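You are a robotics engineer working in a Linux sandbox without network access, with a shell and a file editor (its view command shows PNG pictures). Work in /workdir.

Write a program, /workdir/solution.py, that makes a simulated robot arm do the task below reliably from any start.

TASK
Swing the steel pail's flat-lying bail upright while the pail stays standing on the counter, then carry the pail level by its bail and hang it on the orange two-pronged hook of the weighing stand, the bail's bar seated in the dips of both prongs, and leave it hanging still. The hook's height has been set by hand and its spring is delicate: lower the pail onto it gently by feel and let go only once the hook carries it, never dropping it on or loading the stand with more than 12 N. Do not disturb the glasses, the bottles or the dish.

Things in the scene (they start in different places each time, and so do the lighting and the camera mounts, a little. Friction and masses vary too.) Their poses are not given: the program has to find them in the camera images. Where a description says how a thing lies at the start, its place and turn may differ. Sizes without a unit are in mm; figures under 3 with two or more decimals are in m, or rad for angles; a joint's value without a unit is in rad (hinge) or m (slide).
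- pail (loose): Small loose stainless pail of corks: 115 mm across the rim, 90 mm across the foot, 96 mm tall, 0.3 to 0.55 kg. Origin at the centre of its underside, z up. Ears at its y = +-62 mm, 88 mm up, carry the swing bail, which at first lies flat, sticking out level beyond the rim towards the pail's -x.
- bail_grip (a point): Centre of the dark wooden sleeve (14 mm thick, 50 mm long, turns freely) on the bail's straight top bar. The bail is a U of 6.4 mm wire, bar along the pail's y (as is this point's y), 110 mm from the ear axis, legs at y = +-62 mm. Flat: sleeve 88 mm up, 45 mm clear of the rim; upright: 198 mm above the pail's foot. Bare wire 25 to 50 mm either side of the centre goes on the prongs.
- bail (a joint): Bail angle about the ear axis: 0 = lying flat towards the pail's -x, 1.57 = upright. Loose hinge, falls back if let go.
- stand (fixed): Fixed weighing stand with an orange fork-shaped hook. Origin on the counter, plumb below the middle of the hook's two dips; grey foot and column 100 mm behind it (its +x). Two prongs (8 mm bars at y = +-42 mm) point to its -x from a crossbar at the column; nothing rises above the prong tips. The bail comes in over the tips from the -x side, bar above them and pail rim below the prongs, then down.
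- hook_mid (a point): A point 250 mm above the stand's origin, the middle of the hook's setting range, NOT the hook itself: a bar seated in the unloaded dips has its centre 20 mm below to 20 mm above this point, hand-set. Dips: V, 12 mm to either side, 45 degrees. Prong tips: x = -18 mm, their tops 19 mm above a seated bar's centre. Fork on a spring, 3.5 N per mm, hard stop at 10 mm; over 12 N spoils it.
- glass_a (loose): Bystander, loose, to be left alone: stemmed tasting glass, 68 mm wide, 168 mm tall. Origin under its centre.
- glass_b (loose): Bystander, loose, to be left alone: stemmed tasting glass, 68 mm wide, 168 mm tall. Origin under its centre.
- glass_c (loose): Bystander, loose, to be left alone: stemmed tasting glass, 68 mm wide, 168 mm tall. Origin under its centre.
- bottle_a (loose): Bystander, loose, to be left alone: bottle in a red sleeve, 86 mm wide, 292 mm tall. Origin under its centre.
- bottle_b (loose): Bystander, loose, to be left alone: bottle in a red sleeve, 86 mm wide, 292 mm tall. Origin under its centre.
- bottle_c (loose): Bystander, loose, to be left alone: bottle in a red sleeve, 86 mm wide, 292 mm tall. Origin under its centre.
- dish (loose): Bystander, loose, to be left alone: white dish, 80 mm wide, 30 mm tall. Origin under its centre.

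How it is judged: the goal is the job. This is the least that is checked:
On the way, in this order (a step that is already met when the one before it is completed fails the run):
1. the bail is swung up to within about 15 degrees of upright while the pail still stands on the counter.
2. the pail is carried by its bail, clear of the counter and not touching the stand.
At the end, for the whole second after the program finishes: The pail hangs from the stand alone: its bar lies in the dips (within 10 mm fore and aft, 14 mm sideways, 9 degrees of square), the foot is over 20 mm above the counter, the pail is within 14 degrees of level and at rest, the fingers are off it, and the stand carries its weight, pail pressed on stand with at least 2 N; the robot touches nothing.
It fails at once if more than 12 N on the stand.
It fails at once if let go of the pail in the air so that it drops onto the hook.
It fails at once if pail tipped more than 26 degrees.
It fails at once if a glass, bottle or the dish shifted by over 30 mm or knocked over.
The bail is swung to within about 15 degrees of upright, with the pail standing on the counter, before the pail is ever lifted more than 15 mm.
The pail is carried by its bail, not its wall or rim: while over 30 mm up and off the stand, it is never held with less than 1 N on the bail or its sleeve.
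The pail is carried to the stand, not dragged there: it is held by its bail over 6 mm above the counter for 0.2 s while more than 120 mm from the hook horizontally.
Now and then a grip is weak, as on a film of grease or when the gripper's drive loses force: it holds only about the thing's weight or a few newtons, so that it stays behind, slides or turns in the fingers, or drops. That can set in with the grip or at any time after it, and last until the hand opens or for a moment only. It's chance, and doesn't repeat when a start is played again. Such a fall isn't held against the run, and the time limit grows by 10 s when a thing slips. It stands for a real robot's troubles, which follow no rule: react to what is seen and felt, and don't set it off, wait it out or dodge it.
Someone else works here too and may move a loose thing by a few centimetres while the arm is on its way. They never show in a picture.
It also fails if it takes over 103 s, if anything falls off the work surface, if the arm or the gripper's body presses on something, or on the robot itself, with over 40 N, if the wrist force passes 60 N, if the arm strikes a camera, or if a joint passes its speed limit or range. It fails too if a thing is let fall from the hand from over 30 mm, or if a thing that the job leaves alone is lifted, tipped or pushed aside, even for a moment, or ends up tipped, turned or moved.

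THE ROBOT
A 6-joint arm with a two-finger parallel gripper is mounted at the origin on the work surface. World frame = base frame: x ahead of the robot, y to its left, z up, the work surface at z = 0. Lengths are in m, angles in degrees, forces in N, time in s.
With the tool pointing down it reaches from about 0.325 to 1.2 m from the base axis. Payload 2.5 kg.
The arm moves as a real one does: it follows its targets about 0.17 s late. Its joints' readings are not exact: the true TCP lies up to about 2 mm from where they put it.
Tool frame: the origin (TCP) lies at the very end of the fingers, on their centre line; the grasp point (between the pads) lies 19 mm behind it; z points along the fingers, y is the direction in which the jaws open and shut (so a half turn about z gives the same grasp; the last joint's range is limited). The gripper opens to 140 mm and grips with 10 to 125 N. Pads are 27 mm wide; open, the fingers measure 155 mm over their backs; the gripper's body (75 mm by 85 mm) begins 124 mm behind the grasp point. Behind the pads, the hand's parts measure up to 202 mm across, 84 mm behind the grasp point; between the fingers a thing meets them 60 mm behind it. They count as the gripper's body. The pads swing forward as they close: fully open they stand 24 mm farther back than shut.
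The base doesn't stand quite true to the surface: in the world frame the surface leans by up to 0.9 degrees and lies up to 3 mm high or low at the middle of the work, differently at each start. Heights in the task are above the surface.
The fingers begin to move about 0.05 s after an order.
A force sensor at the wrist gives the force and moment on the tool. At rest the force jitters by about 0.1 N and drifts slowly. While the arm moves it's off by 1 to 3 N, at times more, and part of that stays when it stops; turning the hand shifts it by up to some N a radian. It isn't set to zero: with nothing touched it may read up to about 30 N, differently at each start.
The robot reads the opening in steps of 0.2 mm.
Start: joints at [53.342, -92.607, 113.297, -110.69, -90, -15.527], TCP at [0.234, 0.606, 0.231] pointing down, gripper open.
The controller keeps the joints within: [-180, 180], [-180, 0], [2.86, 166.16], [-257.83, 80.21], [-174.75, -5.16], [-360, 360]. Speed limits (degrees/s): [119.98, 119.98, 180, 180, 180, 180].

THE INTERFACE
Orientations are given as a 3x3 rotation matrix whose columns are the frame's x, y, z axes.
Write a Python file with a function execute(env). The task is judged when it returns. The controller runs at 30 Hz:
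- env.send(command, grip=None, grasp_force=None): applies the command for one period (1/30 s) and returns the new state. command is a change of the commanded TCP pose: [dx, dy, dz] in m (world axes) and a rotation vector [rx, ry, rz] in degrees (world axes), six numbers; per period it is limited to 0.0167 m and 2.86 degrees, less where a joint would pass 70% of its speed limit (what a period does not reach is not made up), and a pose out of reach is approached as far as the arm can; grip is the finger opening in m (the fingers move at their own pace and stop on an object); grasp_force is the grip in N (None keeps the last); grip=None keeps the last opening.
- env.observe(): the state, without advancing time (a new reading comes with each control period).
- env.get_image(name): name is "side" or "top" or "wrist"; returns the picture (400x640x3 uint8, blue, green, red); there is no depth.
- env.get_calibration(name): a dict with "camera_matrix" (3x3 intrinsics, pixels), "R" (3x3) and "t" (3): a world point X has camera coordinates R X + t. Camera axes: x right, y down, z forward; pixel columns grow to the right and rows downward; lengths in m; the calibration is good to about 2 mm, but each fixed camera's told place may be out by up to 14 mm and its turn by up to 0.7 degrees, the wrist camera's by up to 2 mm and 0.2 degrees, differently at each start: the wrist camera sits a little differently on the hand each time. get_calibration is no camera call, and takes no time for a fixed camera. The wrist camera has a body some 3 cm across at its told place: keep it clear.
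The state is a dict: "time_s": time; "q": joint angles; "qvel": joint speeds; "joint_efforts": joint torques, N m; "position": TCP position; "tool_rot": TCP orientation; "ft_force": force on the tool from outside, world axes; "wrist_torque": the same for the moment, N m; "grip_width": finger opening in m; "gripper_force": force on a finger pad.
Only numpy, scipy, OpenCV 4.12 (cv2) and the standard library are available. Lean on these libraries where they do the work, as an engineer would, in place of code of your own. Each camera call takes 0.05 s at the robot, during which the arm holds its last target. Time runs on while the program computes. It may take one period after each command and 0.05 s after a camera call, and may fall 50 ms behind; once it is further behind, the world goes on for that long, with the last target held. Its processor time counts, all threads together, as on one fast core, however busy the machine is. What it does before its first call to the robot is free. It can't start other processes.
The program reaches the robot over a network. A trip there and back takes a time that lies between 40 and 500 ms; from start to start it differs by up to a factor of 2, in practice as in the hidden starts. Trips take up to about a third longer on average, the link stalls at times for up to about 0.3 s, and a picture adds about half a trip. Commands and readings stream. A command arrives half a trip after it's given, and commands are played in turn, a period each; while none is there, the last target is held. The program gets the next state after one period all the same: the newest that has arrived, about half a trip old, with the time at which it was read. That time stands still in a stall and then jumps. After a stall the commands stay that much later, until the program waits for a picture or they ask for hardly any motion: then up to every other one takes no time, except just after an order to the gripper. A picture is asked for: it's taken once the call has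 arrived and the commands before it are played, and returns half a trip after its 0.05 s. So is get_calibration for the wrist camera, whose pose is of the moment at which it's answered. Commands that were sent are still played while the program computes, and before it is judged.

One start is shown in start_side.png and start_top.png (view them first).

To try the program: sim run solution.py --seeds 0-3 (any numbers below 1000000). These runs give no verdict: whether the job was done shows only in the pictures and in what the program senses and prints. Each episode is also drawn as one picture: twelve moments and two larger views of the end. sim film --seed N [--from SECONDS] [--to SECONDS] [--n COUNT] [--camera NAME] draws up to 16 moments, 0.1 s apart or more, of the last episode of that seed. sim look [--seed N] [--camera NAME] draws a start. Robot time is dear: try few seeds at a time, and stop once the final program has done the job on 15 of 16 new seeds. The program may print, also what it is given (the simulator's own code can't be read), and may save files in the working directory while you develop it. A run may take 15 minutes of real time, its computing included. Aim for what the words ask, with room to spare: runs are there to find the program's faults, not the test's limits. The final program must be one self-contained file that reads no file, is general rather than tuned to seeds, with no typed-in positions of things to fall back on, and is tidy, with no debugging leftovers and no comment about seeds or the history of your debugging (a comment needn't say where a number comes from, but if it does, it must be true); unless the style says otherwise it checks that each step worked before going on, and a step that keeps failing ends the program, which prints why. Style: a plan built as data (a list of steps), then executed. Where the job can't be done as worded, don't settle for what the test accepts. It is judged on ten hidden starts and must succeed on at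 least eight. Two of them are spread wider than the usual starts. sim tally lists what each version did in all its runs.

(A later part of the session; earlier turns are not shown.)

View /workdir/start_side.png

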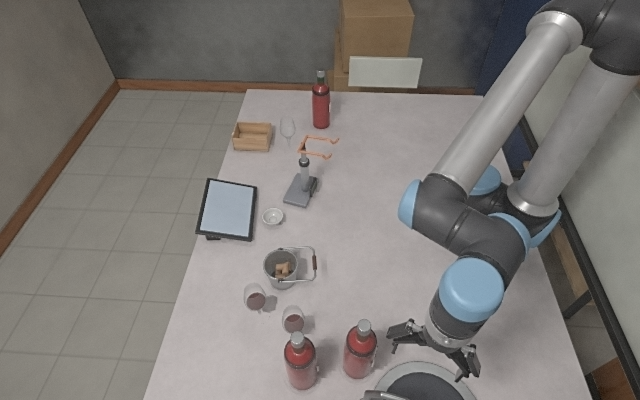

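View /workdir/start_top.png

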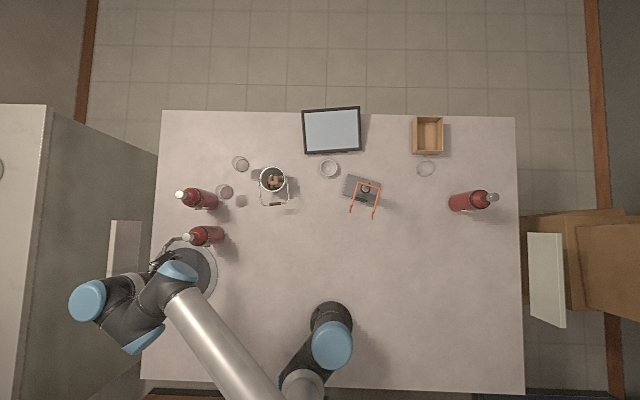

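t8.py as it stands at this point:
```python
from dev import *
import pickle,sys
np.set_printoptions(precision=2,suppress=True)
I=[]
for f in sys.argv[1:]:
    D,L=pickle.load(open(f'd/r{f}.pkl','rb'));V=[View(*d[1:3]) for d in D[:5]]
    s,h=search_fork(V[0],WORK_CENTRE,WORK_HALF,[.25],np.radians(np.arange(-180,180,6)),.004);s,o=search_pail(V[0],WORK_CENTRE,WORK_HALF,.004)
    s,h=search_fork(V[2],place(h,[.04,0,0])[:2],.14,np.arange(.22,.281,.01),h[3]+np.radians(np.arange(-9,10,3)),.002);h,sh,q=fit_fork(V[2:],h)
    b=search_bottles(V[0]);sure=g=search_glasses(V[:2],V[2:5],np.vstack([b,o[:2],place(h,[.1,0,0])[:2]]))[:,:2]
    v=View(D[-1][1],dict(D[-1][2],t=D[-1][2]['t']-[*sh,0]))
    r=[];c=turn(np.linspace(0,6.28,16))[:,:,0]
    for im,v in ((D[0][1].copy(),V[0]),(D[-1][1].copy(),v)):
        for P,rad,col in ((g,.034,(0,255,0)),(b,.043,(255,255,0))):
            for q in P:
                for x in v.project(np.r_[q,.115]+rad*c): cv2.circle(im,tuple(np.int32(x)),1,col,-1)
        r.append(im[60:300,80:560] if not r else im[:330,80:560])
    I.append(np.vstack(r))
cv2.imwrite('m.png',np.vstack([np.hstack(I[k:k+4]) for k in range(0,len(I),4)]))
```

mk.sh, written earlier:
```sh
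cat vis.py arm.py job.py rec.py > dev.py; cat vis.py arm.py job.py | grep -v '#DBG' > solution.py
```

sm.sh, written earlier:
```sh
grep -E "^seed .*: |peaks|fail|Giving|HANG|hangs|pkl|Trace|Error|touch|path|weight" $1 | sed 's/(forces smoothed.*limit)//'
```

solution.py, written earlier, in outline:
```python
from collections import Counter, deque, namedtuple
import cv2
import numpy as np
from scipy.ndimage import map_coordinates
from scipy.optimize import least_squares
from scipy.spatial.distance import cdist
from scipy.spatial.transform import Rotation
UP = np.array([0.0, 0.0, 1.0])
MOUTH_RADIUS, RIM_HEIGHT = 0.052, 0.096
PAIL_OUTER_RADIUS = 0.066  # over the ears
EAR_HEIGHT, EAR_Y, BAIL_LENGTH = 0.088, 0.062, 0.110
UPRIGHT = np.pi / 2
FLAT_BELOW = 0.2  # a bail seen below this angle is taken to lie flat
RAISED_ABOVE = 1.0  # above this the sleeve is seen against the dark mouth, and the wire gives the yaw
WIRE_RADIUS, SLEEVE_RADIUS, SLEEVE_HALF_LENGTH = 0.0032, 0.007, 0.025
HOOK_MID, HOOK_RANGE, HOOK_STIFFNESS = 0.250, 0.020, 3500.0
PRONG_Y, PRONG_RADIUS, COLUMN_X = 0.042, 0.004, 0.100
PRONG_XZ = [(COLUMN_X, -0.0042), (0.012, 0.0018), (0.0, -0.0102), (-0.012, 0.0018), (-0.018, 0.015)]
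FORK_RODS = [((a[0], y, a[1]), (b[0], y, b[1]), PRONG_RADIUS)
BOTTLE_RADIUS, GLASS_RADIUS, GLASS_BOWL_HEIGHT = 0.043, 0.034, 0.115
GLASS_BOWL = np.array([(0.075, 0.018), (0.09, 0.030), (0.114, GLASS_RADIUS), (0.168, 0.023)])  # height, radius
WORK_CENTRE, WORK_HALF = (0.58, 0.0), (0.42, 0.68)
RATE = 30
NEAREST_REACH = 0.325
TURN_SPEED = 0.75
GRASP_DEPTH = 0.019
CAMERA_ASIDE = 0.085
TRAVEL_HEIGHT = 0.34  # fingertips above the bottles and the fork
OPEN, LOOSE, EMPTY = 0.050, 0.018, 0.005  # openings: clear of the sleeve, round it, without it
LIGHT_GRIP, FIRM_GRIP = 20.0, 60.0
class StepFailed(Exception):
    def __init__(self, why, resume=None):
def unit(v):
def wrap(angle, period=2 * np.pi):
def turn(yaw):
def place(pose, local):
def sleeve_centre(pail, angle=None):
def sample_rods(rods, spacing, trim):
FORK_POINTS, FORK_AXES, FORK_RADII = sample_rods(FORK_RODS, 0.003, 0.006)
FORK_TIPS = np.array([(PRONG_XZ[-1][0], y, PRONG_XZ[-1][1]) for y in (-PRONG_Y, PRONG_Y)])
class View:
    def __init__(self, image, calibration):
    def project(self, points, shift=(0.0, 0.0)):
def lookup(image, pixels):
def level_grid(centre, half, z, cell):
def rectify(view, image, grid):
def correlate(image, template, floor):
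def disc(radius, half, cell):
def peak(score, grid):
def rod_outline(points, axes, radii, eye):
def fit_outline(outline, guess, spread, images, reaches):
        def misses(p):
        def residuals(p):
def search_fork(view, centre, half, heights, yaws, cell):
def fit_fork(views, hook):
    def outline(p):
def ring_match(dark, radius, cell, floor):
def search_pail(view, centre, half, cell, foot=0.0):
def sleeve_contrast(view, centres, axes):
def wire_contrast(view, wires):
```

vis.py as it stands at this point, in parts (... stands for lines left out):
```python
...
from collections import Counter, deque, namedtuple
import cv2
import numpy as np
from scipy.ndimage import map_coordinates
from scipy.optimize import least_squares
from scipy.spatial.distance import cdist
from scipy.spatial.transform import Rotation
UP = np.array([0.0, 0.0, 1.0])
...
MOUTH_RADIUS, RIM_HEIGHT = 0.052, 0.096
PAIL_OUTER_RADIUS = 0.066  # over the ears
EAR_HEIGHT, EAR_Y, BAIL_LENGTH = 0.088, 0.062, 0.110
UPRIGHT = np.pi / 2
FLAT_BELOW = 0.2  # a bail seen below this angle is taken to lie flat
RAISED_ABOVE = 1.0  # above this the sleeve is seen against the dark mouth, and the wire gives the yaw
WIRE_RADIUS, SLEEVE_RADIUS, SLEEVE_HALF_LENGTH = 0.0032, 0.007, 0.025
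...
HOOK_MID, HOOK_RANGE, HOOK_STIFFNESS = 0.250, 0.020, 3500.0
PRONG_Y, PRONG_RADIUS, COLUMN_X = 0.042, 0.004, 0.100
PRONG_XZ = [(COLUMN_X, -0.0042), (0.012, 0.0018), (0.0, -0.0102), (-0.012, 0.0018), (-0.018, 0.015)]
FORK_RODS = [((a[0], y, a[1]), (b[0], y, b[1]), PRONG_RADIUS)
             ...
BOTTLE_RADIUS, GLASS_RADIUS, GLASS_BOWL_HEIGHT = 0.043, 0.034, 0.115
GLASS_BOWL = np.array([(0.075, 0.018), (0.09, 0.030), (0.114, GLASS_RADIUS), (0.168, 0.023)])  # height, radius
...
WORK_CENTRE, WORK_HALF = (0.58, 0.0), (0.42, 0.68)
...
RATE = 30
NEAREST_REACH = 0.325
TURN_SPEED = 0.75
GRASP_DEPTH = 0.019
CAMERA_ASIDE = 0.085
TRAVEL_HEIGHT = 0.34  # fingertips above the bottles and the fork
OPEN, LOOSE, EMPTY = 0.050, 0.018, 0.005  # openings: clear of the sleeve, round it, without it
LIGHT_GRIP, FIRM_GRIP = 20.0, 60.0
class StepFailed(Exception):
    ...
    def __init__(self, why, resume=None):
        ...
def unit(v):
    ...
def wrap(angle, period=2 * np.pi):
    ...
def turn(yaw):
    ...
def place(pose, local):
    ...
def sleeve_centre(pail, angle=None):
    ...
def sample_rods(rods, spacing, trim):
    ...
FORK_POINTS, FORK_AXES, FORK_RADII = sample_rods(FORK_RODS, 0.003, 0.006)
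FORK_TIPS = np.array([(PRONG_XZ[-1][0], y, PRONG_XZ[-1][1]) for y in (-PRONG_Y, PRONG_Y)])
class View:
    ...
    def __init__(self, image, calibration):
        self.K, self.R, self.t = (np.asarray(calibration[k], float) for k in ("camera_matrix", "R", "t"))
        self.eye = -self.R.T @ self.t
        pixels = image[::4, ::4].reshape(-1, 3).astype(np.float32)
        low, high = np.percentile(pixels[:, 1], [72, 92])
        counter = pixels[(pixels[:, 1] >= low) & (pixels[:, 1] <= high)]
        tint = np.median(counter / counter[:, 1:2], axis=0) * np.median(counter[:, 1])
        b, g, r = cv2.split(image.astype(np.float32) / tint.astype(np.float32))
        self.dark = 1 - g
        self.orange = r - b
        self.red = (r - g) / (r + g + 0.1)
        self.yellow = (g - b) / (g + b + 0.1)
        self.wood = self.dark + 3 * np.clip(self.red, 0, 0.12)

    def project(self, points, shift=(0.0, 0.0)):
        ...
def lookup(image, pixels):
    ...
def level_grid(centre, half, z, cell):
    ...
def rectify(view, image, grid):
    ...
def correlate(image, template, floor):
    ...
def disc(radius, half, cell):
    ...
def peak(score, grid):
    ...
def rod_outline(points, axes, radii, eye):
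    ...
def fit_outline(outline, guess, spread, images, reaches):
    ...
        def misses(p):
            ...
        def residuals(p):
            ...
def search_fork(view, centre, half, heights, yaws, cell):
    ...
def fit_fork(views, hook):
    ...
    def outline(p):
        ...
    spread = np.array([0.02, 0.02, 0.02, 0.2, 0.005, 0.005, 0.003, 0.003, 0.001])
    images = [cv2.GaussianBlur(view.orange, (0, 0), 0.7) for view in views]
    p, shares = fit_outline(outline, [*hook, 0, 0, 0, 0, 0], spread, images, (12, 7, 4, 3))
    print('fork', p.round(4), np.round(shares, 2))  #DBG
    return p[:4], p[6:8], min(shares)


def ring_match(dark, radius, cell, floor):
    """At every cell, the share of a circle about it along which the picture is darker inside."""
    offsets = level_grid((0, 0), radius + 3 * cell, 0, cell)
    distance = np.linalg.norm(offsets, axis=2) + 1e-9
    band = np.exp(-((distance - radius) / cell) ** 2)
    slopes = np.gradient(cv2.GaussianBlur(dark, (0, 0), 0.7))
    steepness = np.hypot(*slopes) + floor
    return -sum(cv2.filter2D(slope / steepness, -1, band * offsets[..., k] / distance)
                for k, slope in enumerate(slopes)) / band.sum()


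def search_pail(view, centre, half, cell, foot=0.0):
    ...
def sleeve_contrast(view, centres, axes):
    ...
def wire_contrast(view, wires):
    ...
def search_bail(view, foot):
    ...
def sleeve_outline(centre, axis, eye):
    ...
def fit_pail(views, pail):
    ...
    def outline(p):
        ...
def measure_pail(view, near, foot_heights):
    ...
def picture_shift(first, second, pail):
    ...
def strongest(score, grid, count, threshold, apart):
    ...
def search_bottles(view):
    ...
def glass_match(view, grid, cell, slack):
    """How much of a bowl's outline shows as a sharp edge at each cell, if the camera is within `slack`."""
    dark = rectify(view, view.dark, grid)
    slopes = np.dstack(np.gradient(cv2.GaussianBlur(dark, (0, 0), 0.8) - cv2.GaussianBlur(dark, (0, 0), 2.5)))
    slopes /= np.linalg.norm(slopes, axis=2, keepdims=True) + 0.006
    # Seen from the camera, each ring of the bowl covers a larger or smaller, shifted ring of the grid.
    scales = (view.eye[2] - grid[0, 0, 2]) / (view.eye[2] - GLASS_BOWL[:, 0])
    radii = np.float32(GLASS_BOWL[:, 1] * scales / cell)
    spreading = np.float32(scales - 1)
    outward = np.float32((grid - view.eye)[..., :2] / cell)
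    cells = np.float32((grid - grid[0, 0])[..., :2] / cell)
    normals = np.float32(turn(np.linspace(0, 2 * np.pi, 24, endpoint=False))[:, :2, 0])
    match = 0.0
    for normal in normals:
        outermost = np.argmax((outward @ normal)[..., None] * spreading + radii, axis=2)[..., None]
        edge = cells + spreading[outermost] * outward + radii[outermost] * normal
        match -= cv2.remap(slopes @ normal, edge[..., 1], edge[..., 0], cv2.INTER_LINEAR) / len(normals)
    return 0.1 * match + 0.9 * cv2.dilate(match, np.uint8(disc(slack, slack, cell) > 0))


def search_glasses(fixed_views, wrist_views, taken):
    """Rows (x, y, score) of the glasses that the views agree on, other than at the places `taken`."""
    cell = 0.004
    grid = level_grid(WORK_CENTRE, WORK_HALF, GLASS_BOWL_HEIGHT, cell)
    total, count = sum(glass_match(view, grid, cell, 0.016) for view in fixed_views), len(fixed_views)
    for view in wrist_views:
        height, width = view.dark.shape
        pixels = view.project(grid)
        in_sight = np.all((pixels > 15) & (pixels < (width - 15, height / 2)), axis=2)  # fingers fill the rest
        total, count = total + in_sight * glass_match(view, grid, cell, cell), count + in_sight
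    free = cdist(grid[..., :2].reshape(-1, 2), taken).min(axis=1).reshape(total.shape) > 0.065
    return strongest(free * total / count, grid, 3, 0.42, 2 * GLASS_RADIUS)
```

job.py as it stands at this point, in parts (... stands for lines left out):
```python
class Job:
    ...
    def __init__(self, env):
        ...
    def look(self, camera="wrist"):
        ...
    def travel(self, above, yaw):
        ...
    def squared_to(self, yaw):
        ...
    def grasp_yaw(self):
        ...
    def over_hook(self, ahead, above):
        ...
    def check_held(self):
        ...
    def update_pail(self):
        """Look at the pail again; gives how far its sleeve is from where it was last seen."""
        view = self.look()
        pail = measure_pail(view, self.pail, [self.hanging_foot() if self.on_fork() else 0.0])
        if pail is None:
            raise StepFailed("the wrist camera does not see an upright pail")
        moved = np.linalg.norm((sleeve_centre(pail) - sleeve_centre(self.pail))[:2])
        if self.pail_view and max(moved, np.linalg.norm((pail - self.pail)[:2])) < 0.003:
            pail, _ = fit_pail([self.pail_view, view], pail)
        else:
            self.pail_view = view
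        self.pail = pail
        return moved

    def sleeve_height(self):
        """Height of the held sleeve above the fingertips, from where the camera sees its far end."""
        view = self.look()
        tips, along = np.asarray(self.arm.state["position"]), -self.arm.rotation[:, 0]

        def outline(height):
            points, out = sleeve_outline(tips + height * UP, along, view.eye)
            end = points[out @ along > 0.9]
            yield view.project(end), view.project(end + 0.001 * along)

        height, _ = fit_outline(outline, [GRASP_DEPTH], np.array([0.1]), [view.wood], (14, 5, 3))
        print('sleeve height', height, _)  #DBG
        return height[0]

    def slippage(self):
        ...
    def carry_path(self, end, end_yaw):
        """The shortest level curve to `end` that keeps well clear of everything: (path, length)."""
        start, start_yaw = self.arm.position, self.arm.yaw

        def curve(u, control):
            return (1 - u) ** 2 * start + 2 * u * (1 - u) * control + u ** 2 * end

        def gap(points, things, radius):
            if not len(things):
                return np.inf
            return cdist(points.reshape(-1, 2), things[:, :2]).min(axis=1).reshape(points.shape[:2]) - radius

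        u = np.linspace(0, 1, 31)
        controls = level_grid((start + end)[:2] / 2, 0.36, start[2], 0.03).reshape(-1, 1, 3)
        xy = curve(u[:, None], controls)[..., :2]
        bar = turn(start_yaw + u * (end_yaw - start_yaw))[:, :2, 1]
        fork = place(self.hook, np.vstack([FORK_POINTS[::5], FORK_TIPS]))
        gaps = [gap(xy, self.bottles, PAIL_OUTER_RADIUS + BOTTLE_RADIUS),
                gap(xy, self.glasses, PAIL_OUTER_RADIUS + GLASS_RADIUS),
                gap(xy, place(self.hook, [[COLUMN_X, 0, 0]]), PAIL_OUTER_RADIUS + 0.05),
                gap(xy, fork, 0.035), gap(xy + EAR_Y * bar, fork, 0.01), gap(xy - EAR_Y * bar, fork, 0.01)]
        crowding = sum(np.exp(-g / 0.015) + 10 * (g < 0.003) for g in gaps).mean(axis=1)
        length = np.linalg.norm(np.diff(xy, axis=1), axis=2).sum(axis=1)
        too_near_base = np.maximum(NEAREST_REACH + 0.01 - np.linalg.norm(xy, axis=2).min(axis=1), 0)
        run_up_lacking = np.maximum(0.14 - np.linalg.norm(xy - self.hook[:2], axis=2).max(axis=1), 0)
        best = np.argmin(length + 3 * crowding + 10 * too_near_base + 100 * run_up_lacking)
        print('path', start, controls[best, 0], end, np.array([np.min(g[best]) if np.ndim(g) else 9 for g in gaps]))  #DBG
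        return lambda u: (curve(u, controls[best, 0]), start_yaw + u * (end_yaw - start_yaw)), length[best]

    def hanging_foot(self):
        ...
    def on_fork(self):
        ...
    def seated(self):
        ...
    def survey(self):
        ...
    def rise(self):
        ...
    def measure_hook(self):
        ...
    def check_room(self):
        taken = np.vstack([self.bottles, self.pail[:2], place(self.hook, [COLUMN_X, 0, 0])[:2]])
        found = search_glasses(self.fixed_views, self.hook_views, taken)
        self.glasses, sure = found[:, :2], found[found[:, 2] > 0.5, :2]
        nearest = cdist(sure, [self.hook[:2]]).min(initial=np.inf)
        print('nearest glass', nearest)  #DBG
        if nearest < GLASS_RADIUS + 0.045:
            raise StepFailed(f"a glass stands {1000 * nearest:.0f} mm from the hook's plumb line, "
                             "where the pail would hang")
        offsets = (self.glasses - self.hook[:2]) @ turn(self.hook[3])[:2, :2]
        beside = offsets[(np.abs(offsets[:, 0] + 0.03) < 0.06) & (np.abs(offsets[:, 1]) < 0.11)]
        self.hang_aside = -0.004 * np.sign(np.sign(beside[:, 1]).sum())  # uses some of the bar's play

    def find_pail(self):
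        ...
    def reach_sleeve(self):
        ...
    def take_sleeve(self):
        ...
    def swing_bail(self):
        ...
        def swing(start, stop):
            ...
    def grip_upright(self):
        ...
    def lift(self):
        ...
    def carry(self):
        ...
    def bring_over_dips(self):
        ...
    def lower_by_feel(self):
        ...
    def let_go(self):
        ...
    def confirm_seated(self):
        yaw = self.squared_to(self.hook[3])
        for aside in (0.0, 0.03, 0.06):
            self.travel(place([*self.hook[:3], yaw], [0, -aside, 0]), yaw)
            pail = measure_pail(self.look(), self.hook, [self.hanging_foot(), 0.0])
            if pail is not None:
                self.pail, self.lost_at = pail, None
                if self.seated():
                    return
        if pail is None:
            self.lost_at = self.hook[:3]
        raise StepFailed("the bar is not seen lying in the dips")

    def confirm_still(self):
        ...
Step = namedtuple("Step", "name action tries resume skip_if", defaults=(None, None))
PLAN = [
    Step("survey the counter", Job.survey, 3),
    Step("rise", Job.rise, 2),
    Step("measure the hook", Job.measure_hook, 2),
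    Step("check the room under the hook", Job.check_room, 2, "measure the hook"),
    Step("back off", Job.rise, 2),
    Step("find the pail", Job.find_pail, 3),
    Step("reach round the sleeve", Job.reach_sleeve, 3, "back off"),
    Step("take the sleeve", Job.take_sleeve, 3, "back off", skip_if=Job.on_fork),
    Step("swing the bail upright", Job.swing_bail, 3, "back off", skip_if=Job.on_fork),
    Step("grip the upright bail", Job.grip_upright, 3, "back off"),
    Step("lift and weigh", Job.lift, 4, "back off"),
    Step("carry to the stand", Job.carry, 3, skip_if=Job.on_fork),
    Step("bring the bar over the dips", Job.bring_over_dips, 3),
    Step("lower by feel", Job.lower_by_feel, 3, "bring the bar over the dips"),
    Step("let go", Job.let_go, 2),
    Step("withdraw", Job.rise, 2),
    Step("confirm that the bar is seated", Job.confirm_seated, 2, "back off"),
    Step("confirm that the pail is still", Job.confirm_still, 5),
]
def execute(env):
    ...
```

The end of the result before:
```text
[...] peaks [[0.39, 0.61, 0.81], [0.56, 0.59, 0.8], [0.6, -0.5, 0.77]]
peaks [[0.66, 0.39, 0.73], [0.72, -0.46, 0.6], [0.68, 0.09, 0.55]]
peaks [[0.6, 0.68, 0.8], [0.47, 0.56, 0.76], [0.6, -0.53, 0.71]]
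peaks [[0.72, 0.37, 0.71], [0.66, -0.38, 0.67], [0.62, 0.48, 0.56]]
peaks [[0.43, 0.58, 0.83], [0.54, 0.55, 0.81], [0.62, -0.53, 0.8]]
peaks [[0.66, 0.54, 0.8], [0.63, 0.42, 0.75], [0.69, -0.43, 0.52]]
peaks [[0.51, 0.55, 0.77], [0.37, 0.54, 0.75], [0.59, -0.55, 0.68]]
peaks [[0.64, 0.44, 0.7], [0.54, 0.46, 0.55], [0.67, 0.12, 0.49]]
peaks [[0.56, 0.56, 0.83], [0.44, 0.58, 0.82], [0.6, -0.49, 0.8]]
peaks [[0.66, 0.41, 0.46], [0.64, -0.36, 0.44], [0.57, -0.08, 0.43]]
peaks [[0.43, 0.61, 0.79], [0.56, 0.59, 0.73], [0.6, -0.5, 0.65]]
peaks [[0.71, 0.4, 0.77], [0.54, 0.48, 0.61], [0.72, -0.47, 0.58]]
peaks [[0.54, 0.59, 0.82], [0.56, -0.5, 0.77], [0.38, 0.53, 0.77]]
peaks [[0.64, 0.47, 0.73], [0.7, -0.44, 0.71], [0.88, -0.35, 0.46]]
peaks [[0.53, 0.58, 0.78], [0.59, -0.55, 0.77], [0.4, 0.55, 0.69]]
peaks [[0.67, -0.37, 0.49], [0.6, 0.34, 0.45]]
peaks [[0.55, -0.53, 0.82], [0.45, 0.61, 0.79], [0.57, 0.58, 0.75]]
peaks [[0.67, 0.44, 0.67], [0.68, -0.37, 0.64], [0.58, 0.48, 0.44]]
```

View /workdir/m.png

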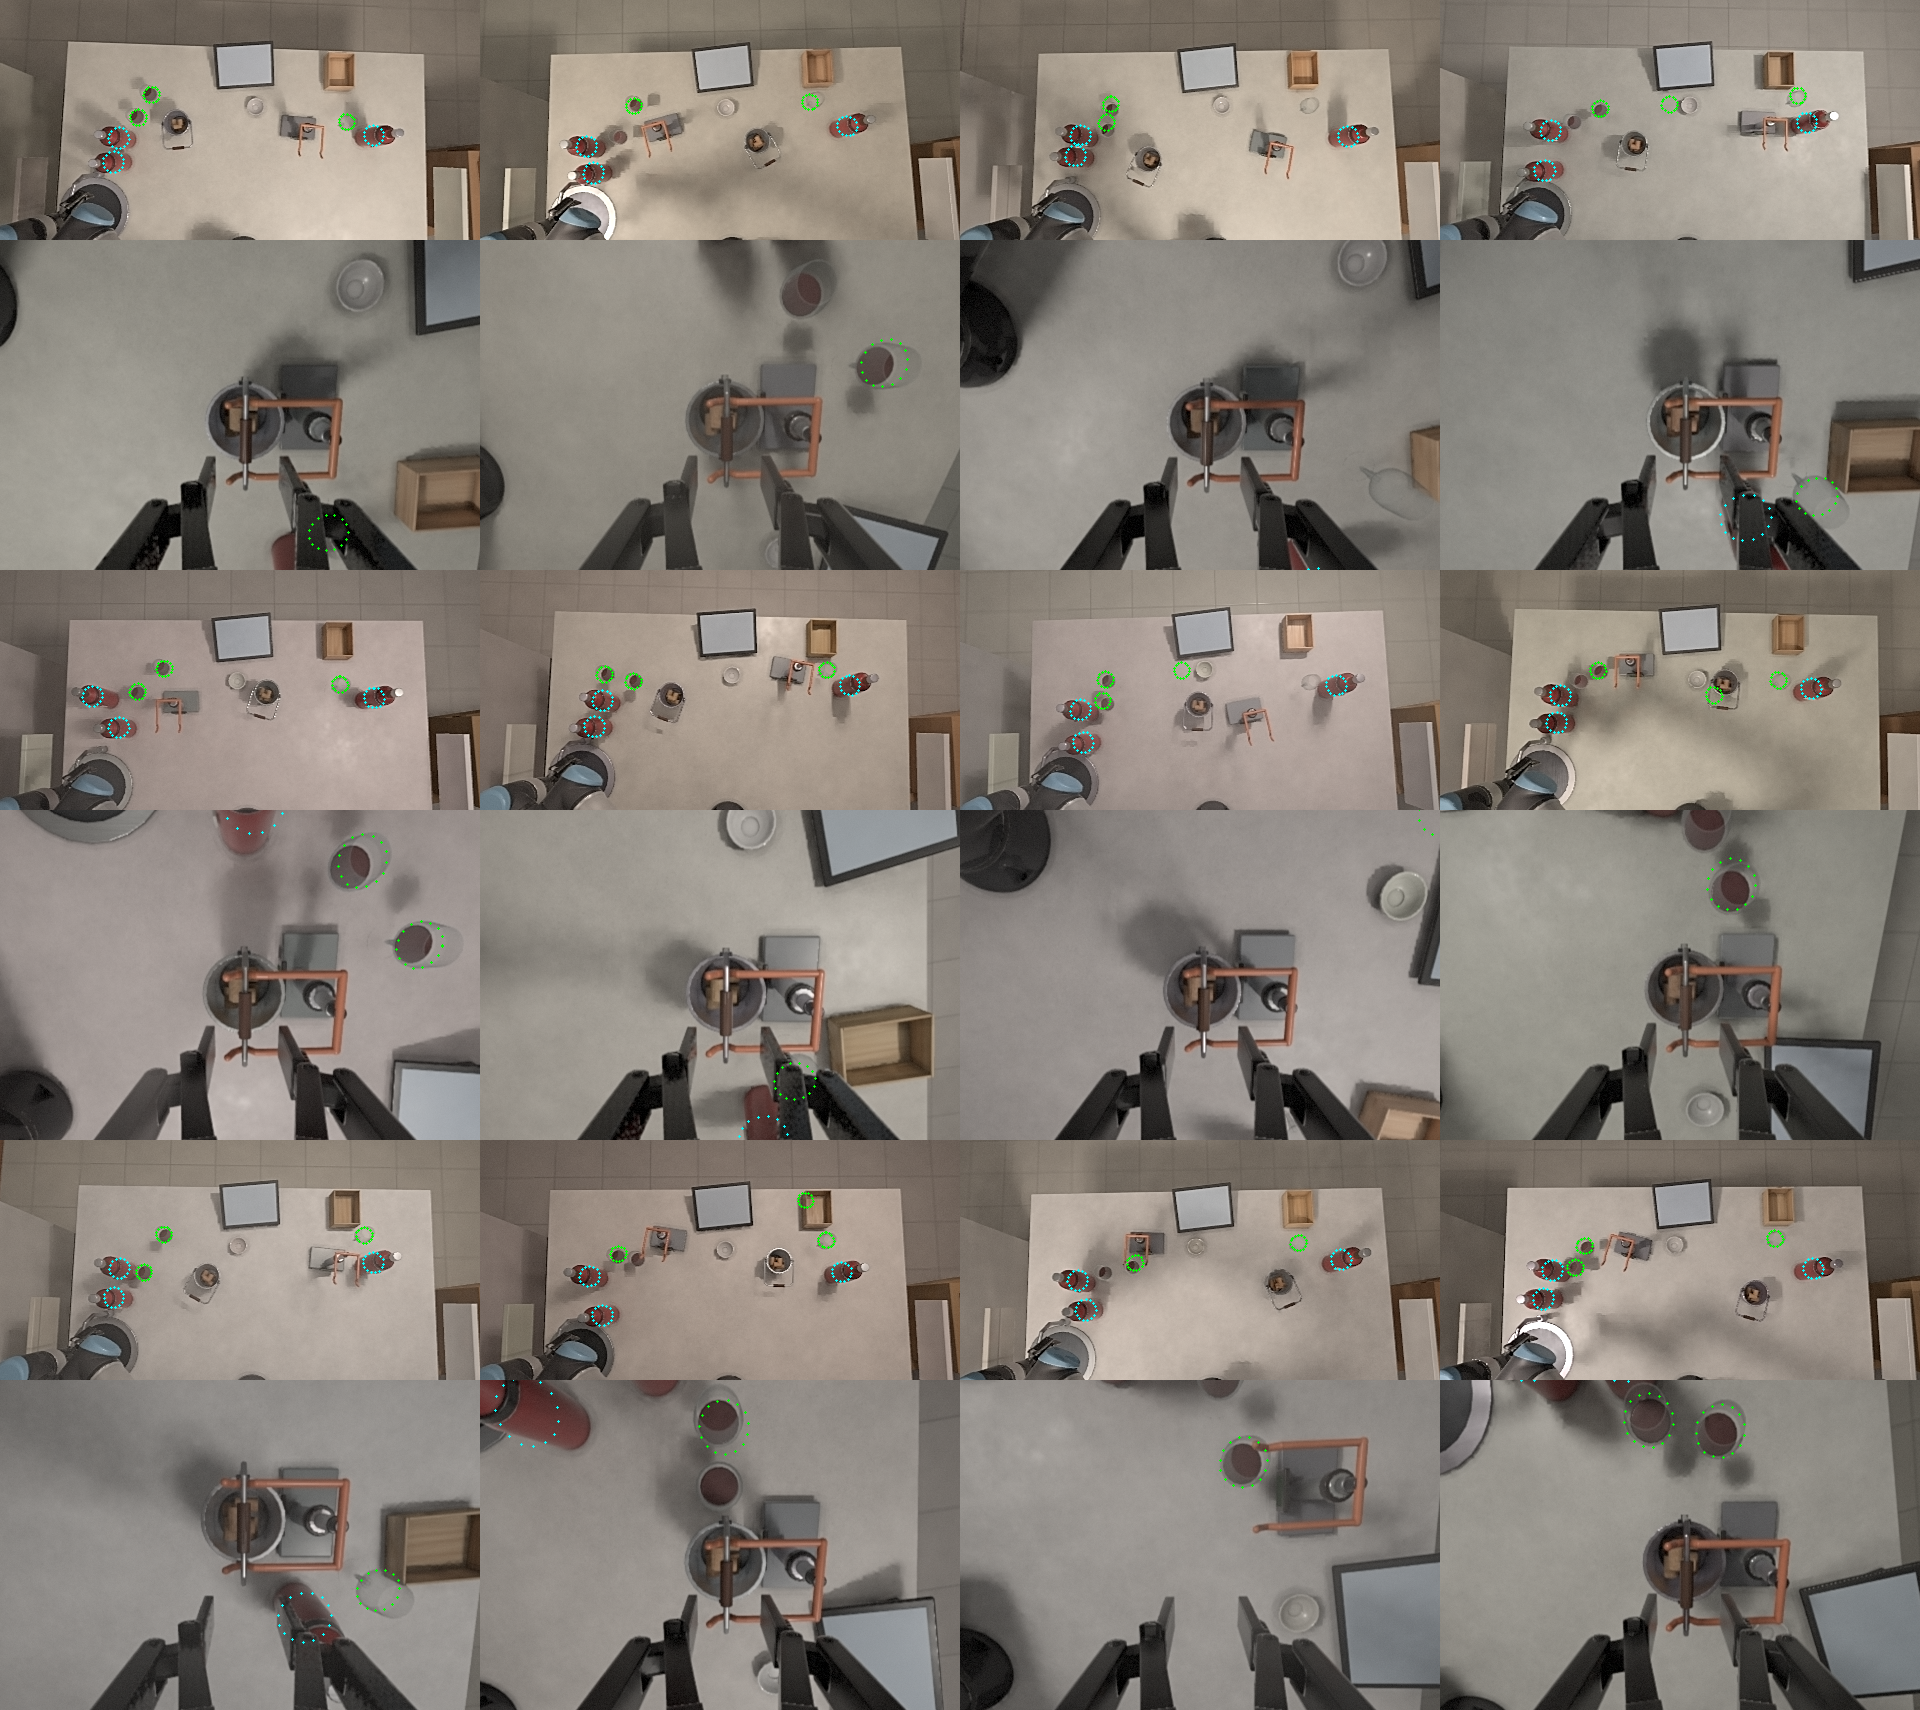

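```bash
cd /workdir; python3 - <<'E'
s=open('vis.py').read()
s=s.replace('''    return 0.1 * match + 0.9''','''    red, yellow = (cv2.blur(rectify(view, tone, grid - 0.015 * UP), (3, 3)) for tone in (view.red, view.yellow))
    wine = correlate(np.clip(red - 2 * np.abs(yellow), 0, 0.04), disc(0.027, 0.045, cell), 0.008)
    match += np.maximum(wine - 0.35, 0)
    return 0.1 * match + 0.9''').replace('"""How much of a bowl\'s outline shows as a sharp edge at each cell, if the camera is within `slack`."""','"""Score per cell for a bowl\'s sharp outline and for wine in it; the camera may be out by `slack`."""').replace("grid, 3, 0.42,","grid, 3, 0.45,")
open('vis.py','w').write(s)
E
sed -i 's/found\[:, 2\] > 0.5,/found[:, 2] > 0.55,/' job.py
sh mk.sh;  python3 t8.py 87121 59312 43558 87604 96658 52903 75485 45143 8469 89178 29557 65209 16056 45050 58701 60674| grep peaks | sed -n '2~2p'; sim run dev.py --seeds 50-57 > o.txt; sh sm.sh o.txt
```

```text
peaks [[0.62, 0.47, 1.13], [0.72, 0.42, 1.11], [0.61, -0.44, 0.51]]
peaks [[0.7, 0.42, 1.12], [0.57, 0.48, 0.81], [0.7, -0.35, 0.49]]
peaks [[0.67, 0.45, 0.94], [0.59, 0.46, 0.73]]
peaks [[0.66, 0.39, 1.18], [0.6, 0.5, 0.75], [0.72, -0.46, 0.6]]
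peaks [[0.72, 0.37, 1.11], [0.62, 0.48, 1.01], [0.66, -0.38, 0.67]]
peaks [[0.66, 0.54, 1.29], [0.63, 0.42, 1.24], [0.69, -0.43, 0.52]]
peaks [[0.64, 0.44, 1.15], [0.54, 0.46, 0.91], [0.67, 0.12, 0.49]]
peaks [[0.66, 0.4, 0.91], [0.62, 0.49, 0.56]]
peaks [[0.71, 0.4, 1.17], [0.54, 0.48, 0.93], [0.72, -0.47, 0.58]]
peaks [[0.64, 0.48, 1.18], [0.62, 0.4, 0.86], [0.7, -0.44, 0.71]]
peaks [[0.6, 0.34, 0.86], [0.57, 0.46, 0.62], [0.67, -0.37, 0.49]]
peaks [[0.67, 0.44, 1.14], [0.58, 0.48, 0.69], [0.68, -0.37, 0.64]]
peaks [[0.66, 0.38, 1.07], [0.64, 0.48, 1.0], [0.66, -0.41, 0.54]]
peaks [[0.62, 0.48, 0.95], [0.68, 0.44, 0.91], [0.68, -0.42, 0.48]]
peaks [[0.68, 0.37, 0.82], [0.65, 0.5, 0.71], [0.63, -0.46, 0.56]]
peaks [[0.67, 0.39, 1.31], [0.63, 0.5, 1.29], [0.63, -0.45, 0.46]]
seed 50: ran (60.0 s, 2.29 s of it while the program computed)
  peaks : {'wrist_N': 5.82, 'joint_speed': 0.53}
    peaks [[0.41, 0.58, 0.82], [0.51, 0.52, 0.8], [0.57, -0.52, 0.76]]
    peaks [[0.64, 0.37, 0.89], [0.53, 0.43, 0.71], [0.52, 0.59, 0.47]]
    weight 5.212709583311602 0.00010669799669248484 58.36027733981609
    path [0.6341 0.2378 0.234 ] [ 0.1356 -0.2353  0.234 ] [ 0.3572 -0.2885  0.234 ] [0.1995 0.0346 0.044  0.0244 0.0365 0.0365]
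    touch -4.630617731233633
    HANG [ 0.7986  0.2899 -2.4958] -1.226206697875614
    The pail hangs on the hook.
    d/r80256.pkl
seed 51: ran (55.74 s, 2.39 s of it while the program computed)
  peaks : {'wrist_N': 5.61, 'joint_speed': 0.47}
    peaks [[0.57, -0.51, 0.83], [0.49, 0.61, 0.8], [0.38, 0.58, 0.74]]
    peaks [[0.71, 0.46, 0.92], [0.62, 0.5, 0.89], [0.65, -0.42, 0.58]]
    weight 5.264121275902144 5.770609875683369e-05 58.38423326611519
    path [ 0.5027 -0.3118  0.234 ] [ 0.4535 -0.2819  0.234 ] [0.5843 0.288  0.234 ] [0.0997 0.0836 0.044  0.021  0.0365 0.0365]
    touch -6.071752194268837
    HANG [0.3213 1.8128 0.0794] 0.7006030674474785
    The pail hangs on the hook.
    d/r88826.pkl
seed 52: ran (60.32 s, 2.38 s of it while the program computed)
  peaks : {'wrist_N': 5.7, 'joint_speed': 0.49}
    peaks [[0.41, 0.56, 0.83], [0.53, 0.54, 0.82], [0.62, -0.55, 0.76]]
    peaks [[0.65, 0.39, 1.06], [0.63, 0.46, 0.91], [0.54, -0.13, 0.46]]
    weight 5.142541234035726 7.980306443587312e-05 58.35510537028313
    path [ 0.5587 -0.1813  0.234 ] [ 0.1319 -0.373   0.234 ] [0.4251 0.1552 0.234 ] [ 0.2585 -0.0457  0.044   0.0153  0.0365  0.0365]
    touch -5.485875822133835
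    HANG [-0.1046  0.1717 -4.9061] -1.4712653891484981
    The pail hangs on the hook.
    d/r72564.pkl
seed 53: ran (97.55 s, 4.17 s of it while the program computed)
  peaks : {'wrist_N': 4.26, 'joint_speed': 0.49}
    peaks [[0.43, 0.61, 0.86], [0.57, 0.57, 0.84], [0.59, -0.49, 0.78]]
    peaks [[0.64, 0.45, 1.26], [0.55, 0.48, 0.76], [0.69, -0.39, 0.7]]
    weight 3.892726156814553 4.859317414483352e-05 58.374480083584785
    path [ 0.5033 -0.1307  0.234 ] [0.3008 0.0312 0.234 ] [0.4584 0.1931 0.234 ] [0.2631 0.2044 0.044  0.0244 0.0365 0.0365]
    touch -5.885920355435364
    HANG [  4.3909 -45.8655 -13.1186] -84.08574970592223
    HANG [  3.3933 -44.5386 -11.747 ] -84.93152375585251
    HANG [  3.6613 -46.2214 -12.1309] -84.9175412105348
    'confirm that the bar is seated' failed: the bar is not seen lying in the dips. Going on from 'back off'.
    weight 3.7776105732400103 0.00023547195555964628 58.32277625799179
    touch -4.687770686724852
    HANG [ 0.0499 -0.1379 -4.9417] -0.6016515580398984
    The pail hangs on the hook.
    d/r19071.pkl
seed 54: ran (58.5 s, 2.62 s of it while the program computed)
  peaks : {'wrist_N': 5.18, 'joint_speed': 0.49}; upsets: ['pail was moved 30 mm at 17.8 s']
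    peaks [[0.57, -0.53, 0.71], [0.42, 0.56, 0.71], [0.54, 0.53, 0.64]]
    peaks [[0.66, 0.36, 0.76], [0.63, -0.41, 0.52]]
    weight 4.7082255717973815 6.717064653858837e-05 58.36240366101265
    path [ 0.5868 -0.2529  0.234 ] [0.2019 0.0178 0.234 ] [0.417  0.1085 0.234 ] [0.1667 0.0643 0.044  0.0244 0.0365 0.0365]
    touch -5.620867868818241
    HANG [ 0.395   1.9069 -2.7786] -0.3848246514779697
    The pail hangs on the hook.
    d/r41891.pkl
seed 55: ran (56.19 s, 2.5 s of it while the program computed)
  peaks : {'wrist_N': 4.36, 'joint_speed': 0.47}; upsets: ['pail was moved 21 mm at 17.5 s']
    peaks [[0.53, 0.61, 0.8], [0.58, -0.55, 0.8], [0.42, 0.56, 0.77]]
    peaks [[0.76, 0.55, 1.16], [0.58, 0.51, 0.62]]
    weight 3.8238131714228363 4.05524983416658e-05 58.38107384741306
    path [ 0.6135 -0.134   0.234 ] [ 0.5097 -0.1016  0.234 ] [0.5859 0.2908 0.234 ] [0.2086 0.1172 0.044  0.0217 0.0365 0.0365]
    touch -5.939219269213786
    HANG [ 0.6305  0.8928 -3.3434] -0.4966938913645426
    The pail hangs on the hook.
    d/r97944.pkl
seed 56: ran (57.53 s, 2.27 s of it while the program computed)
  peaks : {'wrist_N': 3.72, 'joint_speed': 0.47}
    peaks [[0.54, 0.62, 0.85], [0.44, 0.59, 0.81], [0.63, -0.56, 0.79]]
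    peaks [[0.71, 0.4, 0.94], [0.61, 0.5, 0.72]]
    weight 3.3489184584975167 9.791201414154418e-05 58.38310495018959
    path [0.61   0.1654 0.234 ] [ 0.2112 -0.0429  0.234 ] [ 0.4125 -0.1312  0.234 ] [0.3484 0.1506 0.044  0.0244 0.0365 0.0365]
    touch -4.485817930520608
    HANG [ 0.852  -0.0772 -3.3795] -1.076376190734816
    The pail hangs on the hook.
    d/r61240.pkl
seed 57: ran (59.87 s, 2.3 s of it while the program computed)
  peaks : {'wrist_N': 4.11, 'joint_speed': 0.47}
    peaks [[0.56, -0.47, 0.82], [0.45, 0.61, 0.81], [0.54, 0.59, 0.75]]
    peaks [[0.66, 0.38, 0.87], [0.58, 0.49, 0.57]]
    weight 3.7378970008784567 0.00017753482543586552 58.4148108959198
    path [0.505  0.3027 0.234 ] [ 0.2286 -0.2444  0.234 ] [ 0.4322 -0.3114  0.234 ] [0.0906 0.075  0.044  0.0244 0.0365 0.0365]
    touch -4.348674482335168
    HANG [ 0.7088  0.5677 -1.3125] 0.8594250155382956
    The pail hangs on the hook.
    d/r90066.pkl
seed 50 drawn, picture: /workdir/pics/film_36_50.png
seed 51 drawn, picture: /workdir/pics/film_36_51.png
seed 52 drawn, picture: /workdir/pics/film_36_52.png
seed 53 drawn, picture: /workdir/pics/film_36_53.png
seed 54 drawn, picture: /workdir/pics/film_36_54.png
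seed 55 drawn, picture: /workdir/pics/film_36_55.png
seed 56 drawn, picture: /workdir/pics/film_36_56.png
seed 57 drawn, picture: /workdir/pics/film_36_57.png
```

```bash
cd /workdir; python3 - <<'E'
s=open('vis.py').read()
s=s.replace('''        self.eye = -self.R.T @ self.t
''','''        self.eye = -self.R.T @ self.t
        self.image, self.calibration = image, calibration
''')
s=s.replace('''def ring_match''','''def without_fork(view, hook):
    """The view with the fork painted out, since a prong looks much like the bail."""
    mask = np.zeros(view.dark.shape, np.uint8)
    for a, b, radius in FORK_RODS:
        ends = place(hook, [a, b])
        depth = ((ends - view.eye) @ view.R[2]).min()
        if depth > 0.1:
            thickness = round(2 * radius * view.K[0, 0] / depth) + 5
            cv2.polylines(mask, [np.int32(np.round(view.project(ends)))], False, 255, thickness)
    return View(cv2.inpaint(view.image, mask, 3, cv2.INPAINT_NS), view.calibration)


def ring_match''')
open('vis.py','w').write(s)
s=open('job.py').read()
s=s.replace('''        view = self.look()
        pail = measure_pail''','''        view = without_fork(self.look(), self.hook)
        pail = measure_pail''').replace("measure_pail(self.look(), self.hook,","measure_pail(without_fork(self.look(), self.hook), self.hook,")
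s=s.replace('''        gaps = [gap(''','''        glasses = self.glasses[cdist(self.glasses, [start[:2]])[:, 0] > 0.085]  # nearer ones would be in the pail
        gaps = [gap(''').replace("gap(xy, self.glasses","gap(xy, glasses")
open('job.py','w').write(s)
E
sh mk.sh
cat > t10.py <<'E'
from solution import *
import pickle,glob
np.set_printoptions(precision=1,suppress=True)
for f in glob.glob('d/r*.pkl'):
    D,L=pickle.load(open(f,'rb'));V=[View(*d[1:3]) for d in D[:5]]
    if len(D)<12: continue
    s,h=search_fork(V[0],WORK_CENTRE,WORK_HALF,[.25],np.radians(np.arange(-60,60,6)),.004)
    s,h=search_fork(V[2],place(h,[.04,0,0])[:2],.14,np.arange(.22,.281,.01),h[3]+np.radians(np.arange(-9,10,3)),.002);h,sh,q=fit_fork(V[2:],h)
    o=[]
    for d in D[10:]:
      if d[3]['position'][2]>.335 and np.linalg.norm(d[3]['position'][:2]-h[:2])<.07:
        v=View(d[1],dict(d[2],t=d[2]['t']-[*sh,0]));p=measure_pail(without_fork(v,h),h,[h[2]-.198,0])
        o.append([99]*4 if p is None else [*((sleeve_centre(p)-h[:3])@turn(h[3])*1e3),np.degrees(wrap(p[3]-h[3],np.pi))])
    print(f,len(o),np.abs(o).max(0))
E
python3 t10.py
cat > inj.py <<'E'

_send=Rec.send
def _inj(s,c,**k):
    import sys
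    f=sys._getframe();names=[]
    while f: names.append(f.f_code.co_name);f=f.f_back
    s.n=getattr(s,'n',0)+(WHERE in names or getattr(s,'n',0)>=WHEN)
    if s.n==WHEN: k=dict(grip=.017);print('INJECT fail',s.e.observe()['time_s'])
    if s.n==WHEN+LONG: k=dict(grip=0.)
    return _send(s,c,**k)
Rec.send=_inj
E
i=0; for c in "carry 80 9 50" "lower_by_feel 110 9 51" "bring_over_dips 50 9 56" "lift 3 26 57"; do set -- $c; i=$((i+1)); (cat dev.py; echo "WHERE,WHEN,LONG='$1',$2,$3"; cat inj.py) > dev$i.py; sim run dev$i.py --seeds $4 > o$i.txt; sh sm.sh o$i.txt | grep -v 'peaks \['; done
```

```text
d/r80256.pkl 4 [0.8 0.4 2.6 1.3]
d/r96658.pkl 4 [0.3 0.5 4.  6.7]
d/r74274.pkl 2 [0.8 0.6 3.9 3.6]
d/r19071.pkl 8 [0.7 1.4 4.  6. ]
d/r75485.pkl 4 [0.4 0.5 4.5 3.3]
d/r43558.pkl 4 [6.7 0.5 3.9 9.2]
d/r59312.pkl 4 [0.5 2.5 1.7 1.6]
d/r98555.pkl 4 [1.  2.2 2.  3.7]
d/r88826.pkl 4 [1.4 0.5 3.3 4.6]
d/r72564.pkl 4 [0.5 0.2 4.6 6.9]
d/r65209.pkl 4 [2.  0.6 2.4 8.1]
d/r61240.pkl 4 [1.2 0.3 3.4 3.4]
d/r45050.pkl 2 [0.3 0.5 4.4 1.2]
d/r45143.pkl 4 [0.2 1.2 3.9 3.5]
d/r97944.pkl 4 [1.2 1.1 3.2 5.6]
d/r8469.pkl 6 [0.4 0.5 2.8 2.6]
d/r41891.pkl 4 [0.5 2.2 2.8 0.4]
d/r89178.pkl 4 [0.2 0.7 2.7 2. ]
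d/r16056.pkl 6 [0.9 3.4 2.7 2.5]
d/r52903.pkl 4 [0.1 0.9 4.3 0.3]
d/r13781.pkl 2 [0.2 1.5 1.3 2.2]
d/r90066.pkl 4 [0.7 0.9 1.4 4. ]
d/r87604.pkl 4 [0.2 1.8 4.7 0.4]
d/r87121.pkl 4 [0.7 0.2 3.7 0.6]
d/r43175.pkl 2 [0.3 2.4 2.8 4.8]
d/r60674.pkl 4 [0.2 0.4 2.3 1. ]
d/r58701.pkl 4 [1.  1.2 3.1 3.1]
seed 50: ran (77.0 s, 3.37 s of it while the program computed)
  peaks : {'wrist_N': 5.81, 'joint_speed': 0.53}
    weight 5.3129087981901 1.7702699835368124e-05 58.361747190356255
    path [0.6341 0.2378 0.234 ] [ 0.1357 -0.2353  0.234 ] [ 0.3572 -0.2885  0.234 ] [0.1995 0.0346 0.044  0.0244 0.0365 0.0365]
    INJECT fail 34.275
    'carry to the stand' failed: the sleeve is no longer between the fingers. Going on from 'back off'.
    weight 5.427699887665424 0.0002061561919025276 58.373440727591515
    path [0.5205 0.1163 0.234 ] [ 0.1688 -0.2061  0.234 ] [ 0.3572 -0.2885  0.234 ] [0.2012 0.184  0.044  0.0244 0.0365 0.0365]
    touch -3.3063353864049017
    HANG [ 0.7915 -0.0435 -2.8508] -1.2062067391668738
    The pail hangs on the hook.
    d/r80256.pkl
seed 50 drawn, picture: /workdir/pics/film_37_50.png
seed 51: ran (51.49 s, 2.28 s of it while the program computed)
  peaks : {'wrist_N': 5.61, 'joint_speed': 0.47}
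    weight 5.175802291138627 -7.650335580752093e-06 58.354210183024406
    path [ 0.5027 -0.3118  0.234 ] [ 0.4535 -0.2819  0.234 ] [0.5843 0.288  0.234 ] [0.0997 0.0836 0.044  0.021  0.0365 0.0365]
    INJECT fail 43.7833
    touch 17.6009080899151
    HANG [ 0.6468  0.8129 -3.1761] -1.5892969172138223
    The pail hangs on the hook.
    d/r88826.pkl
seed 51 drawn, picture: /workdir/pics/film_38_51.png
seed 56: ran (83.36 s, 3.43 s of it while the program computed)
  peaks : {'wrist_N': 3.79, 'joint_speed': 0.47}
    weight 3.358067852686493 2.837809533037111e-05 58.38933192193508
    path [0.61   0.1653 0.234 ] [ 0.2113 -0.0429  0.234 ] [ 0.4125 -0.1312  0.234 ] [0.3485 0.1506 0.044  0.0244 0.0365 0.0365]
    INJECT fail 38.575
    'bring the bar over the dips' failed: the sleeve is no longer between the fingers. Going on from 'back off'.
    weight 3.193489026079421 0.0001809439510067623 58.39494377374649
    path [ 0.3699 -0.1248  0.234 ] [ 0.2712 -0.128   0.234 ] [ 0.4125 -0.1312  0.234 ] [0.3718 0.5044 0.044  0.0244 0.0365 0.0365]
    touch -5.871985157210602
    HANG [ 0.5028 -0.3096 -2.6399] 1.0288702028901247
    The pail hangs on the hook.
    d/r61240.pkl
seed 56 drawn, picture: /workdir/pics/film_39_56.png
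seed 57: ran (64.51 s, 2.33 s of it while the program computed)
  peaks : {'wrist_N': 3.99, 'joint_speed': 0.47}
    INJECT fail 30.1333
    weight -0.9384508533458787 0.012180698715259468 60.46632461249828
    'lift and weigh' failed: poor grip: -0.9 N lifted, 12 mm slipped. Going on from 'grip the upright bail'.
    weight 3.5383024186210243 -4.975835520676028e-05 58.42255800962448
    path [0.505  0.3027 0.234 ] [ 0.2286 -0.2443  0.234 ] [ 0.4322 -0.3114  0.234 ] [0.0906 0.075  0.044  0.0244 0.0365 0.0365]
    touch -4.291963196290966
    HANG [ 0.3938  1.0215 -0.9383] -3.8371524684146525
    The pail hangs on the hook.
    d/r90066.pkl
seed 57 drawn, picture: /workdir/pics/film_40_57.png
```

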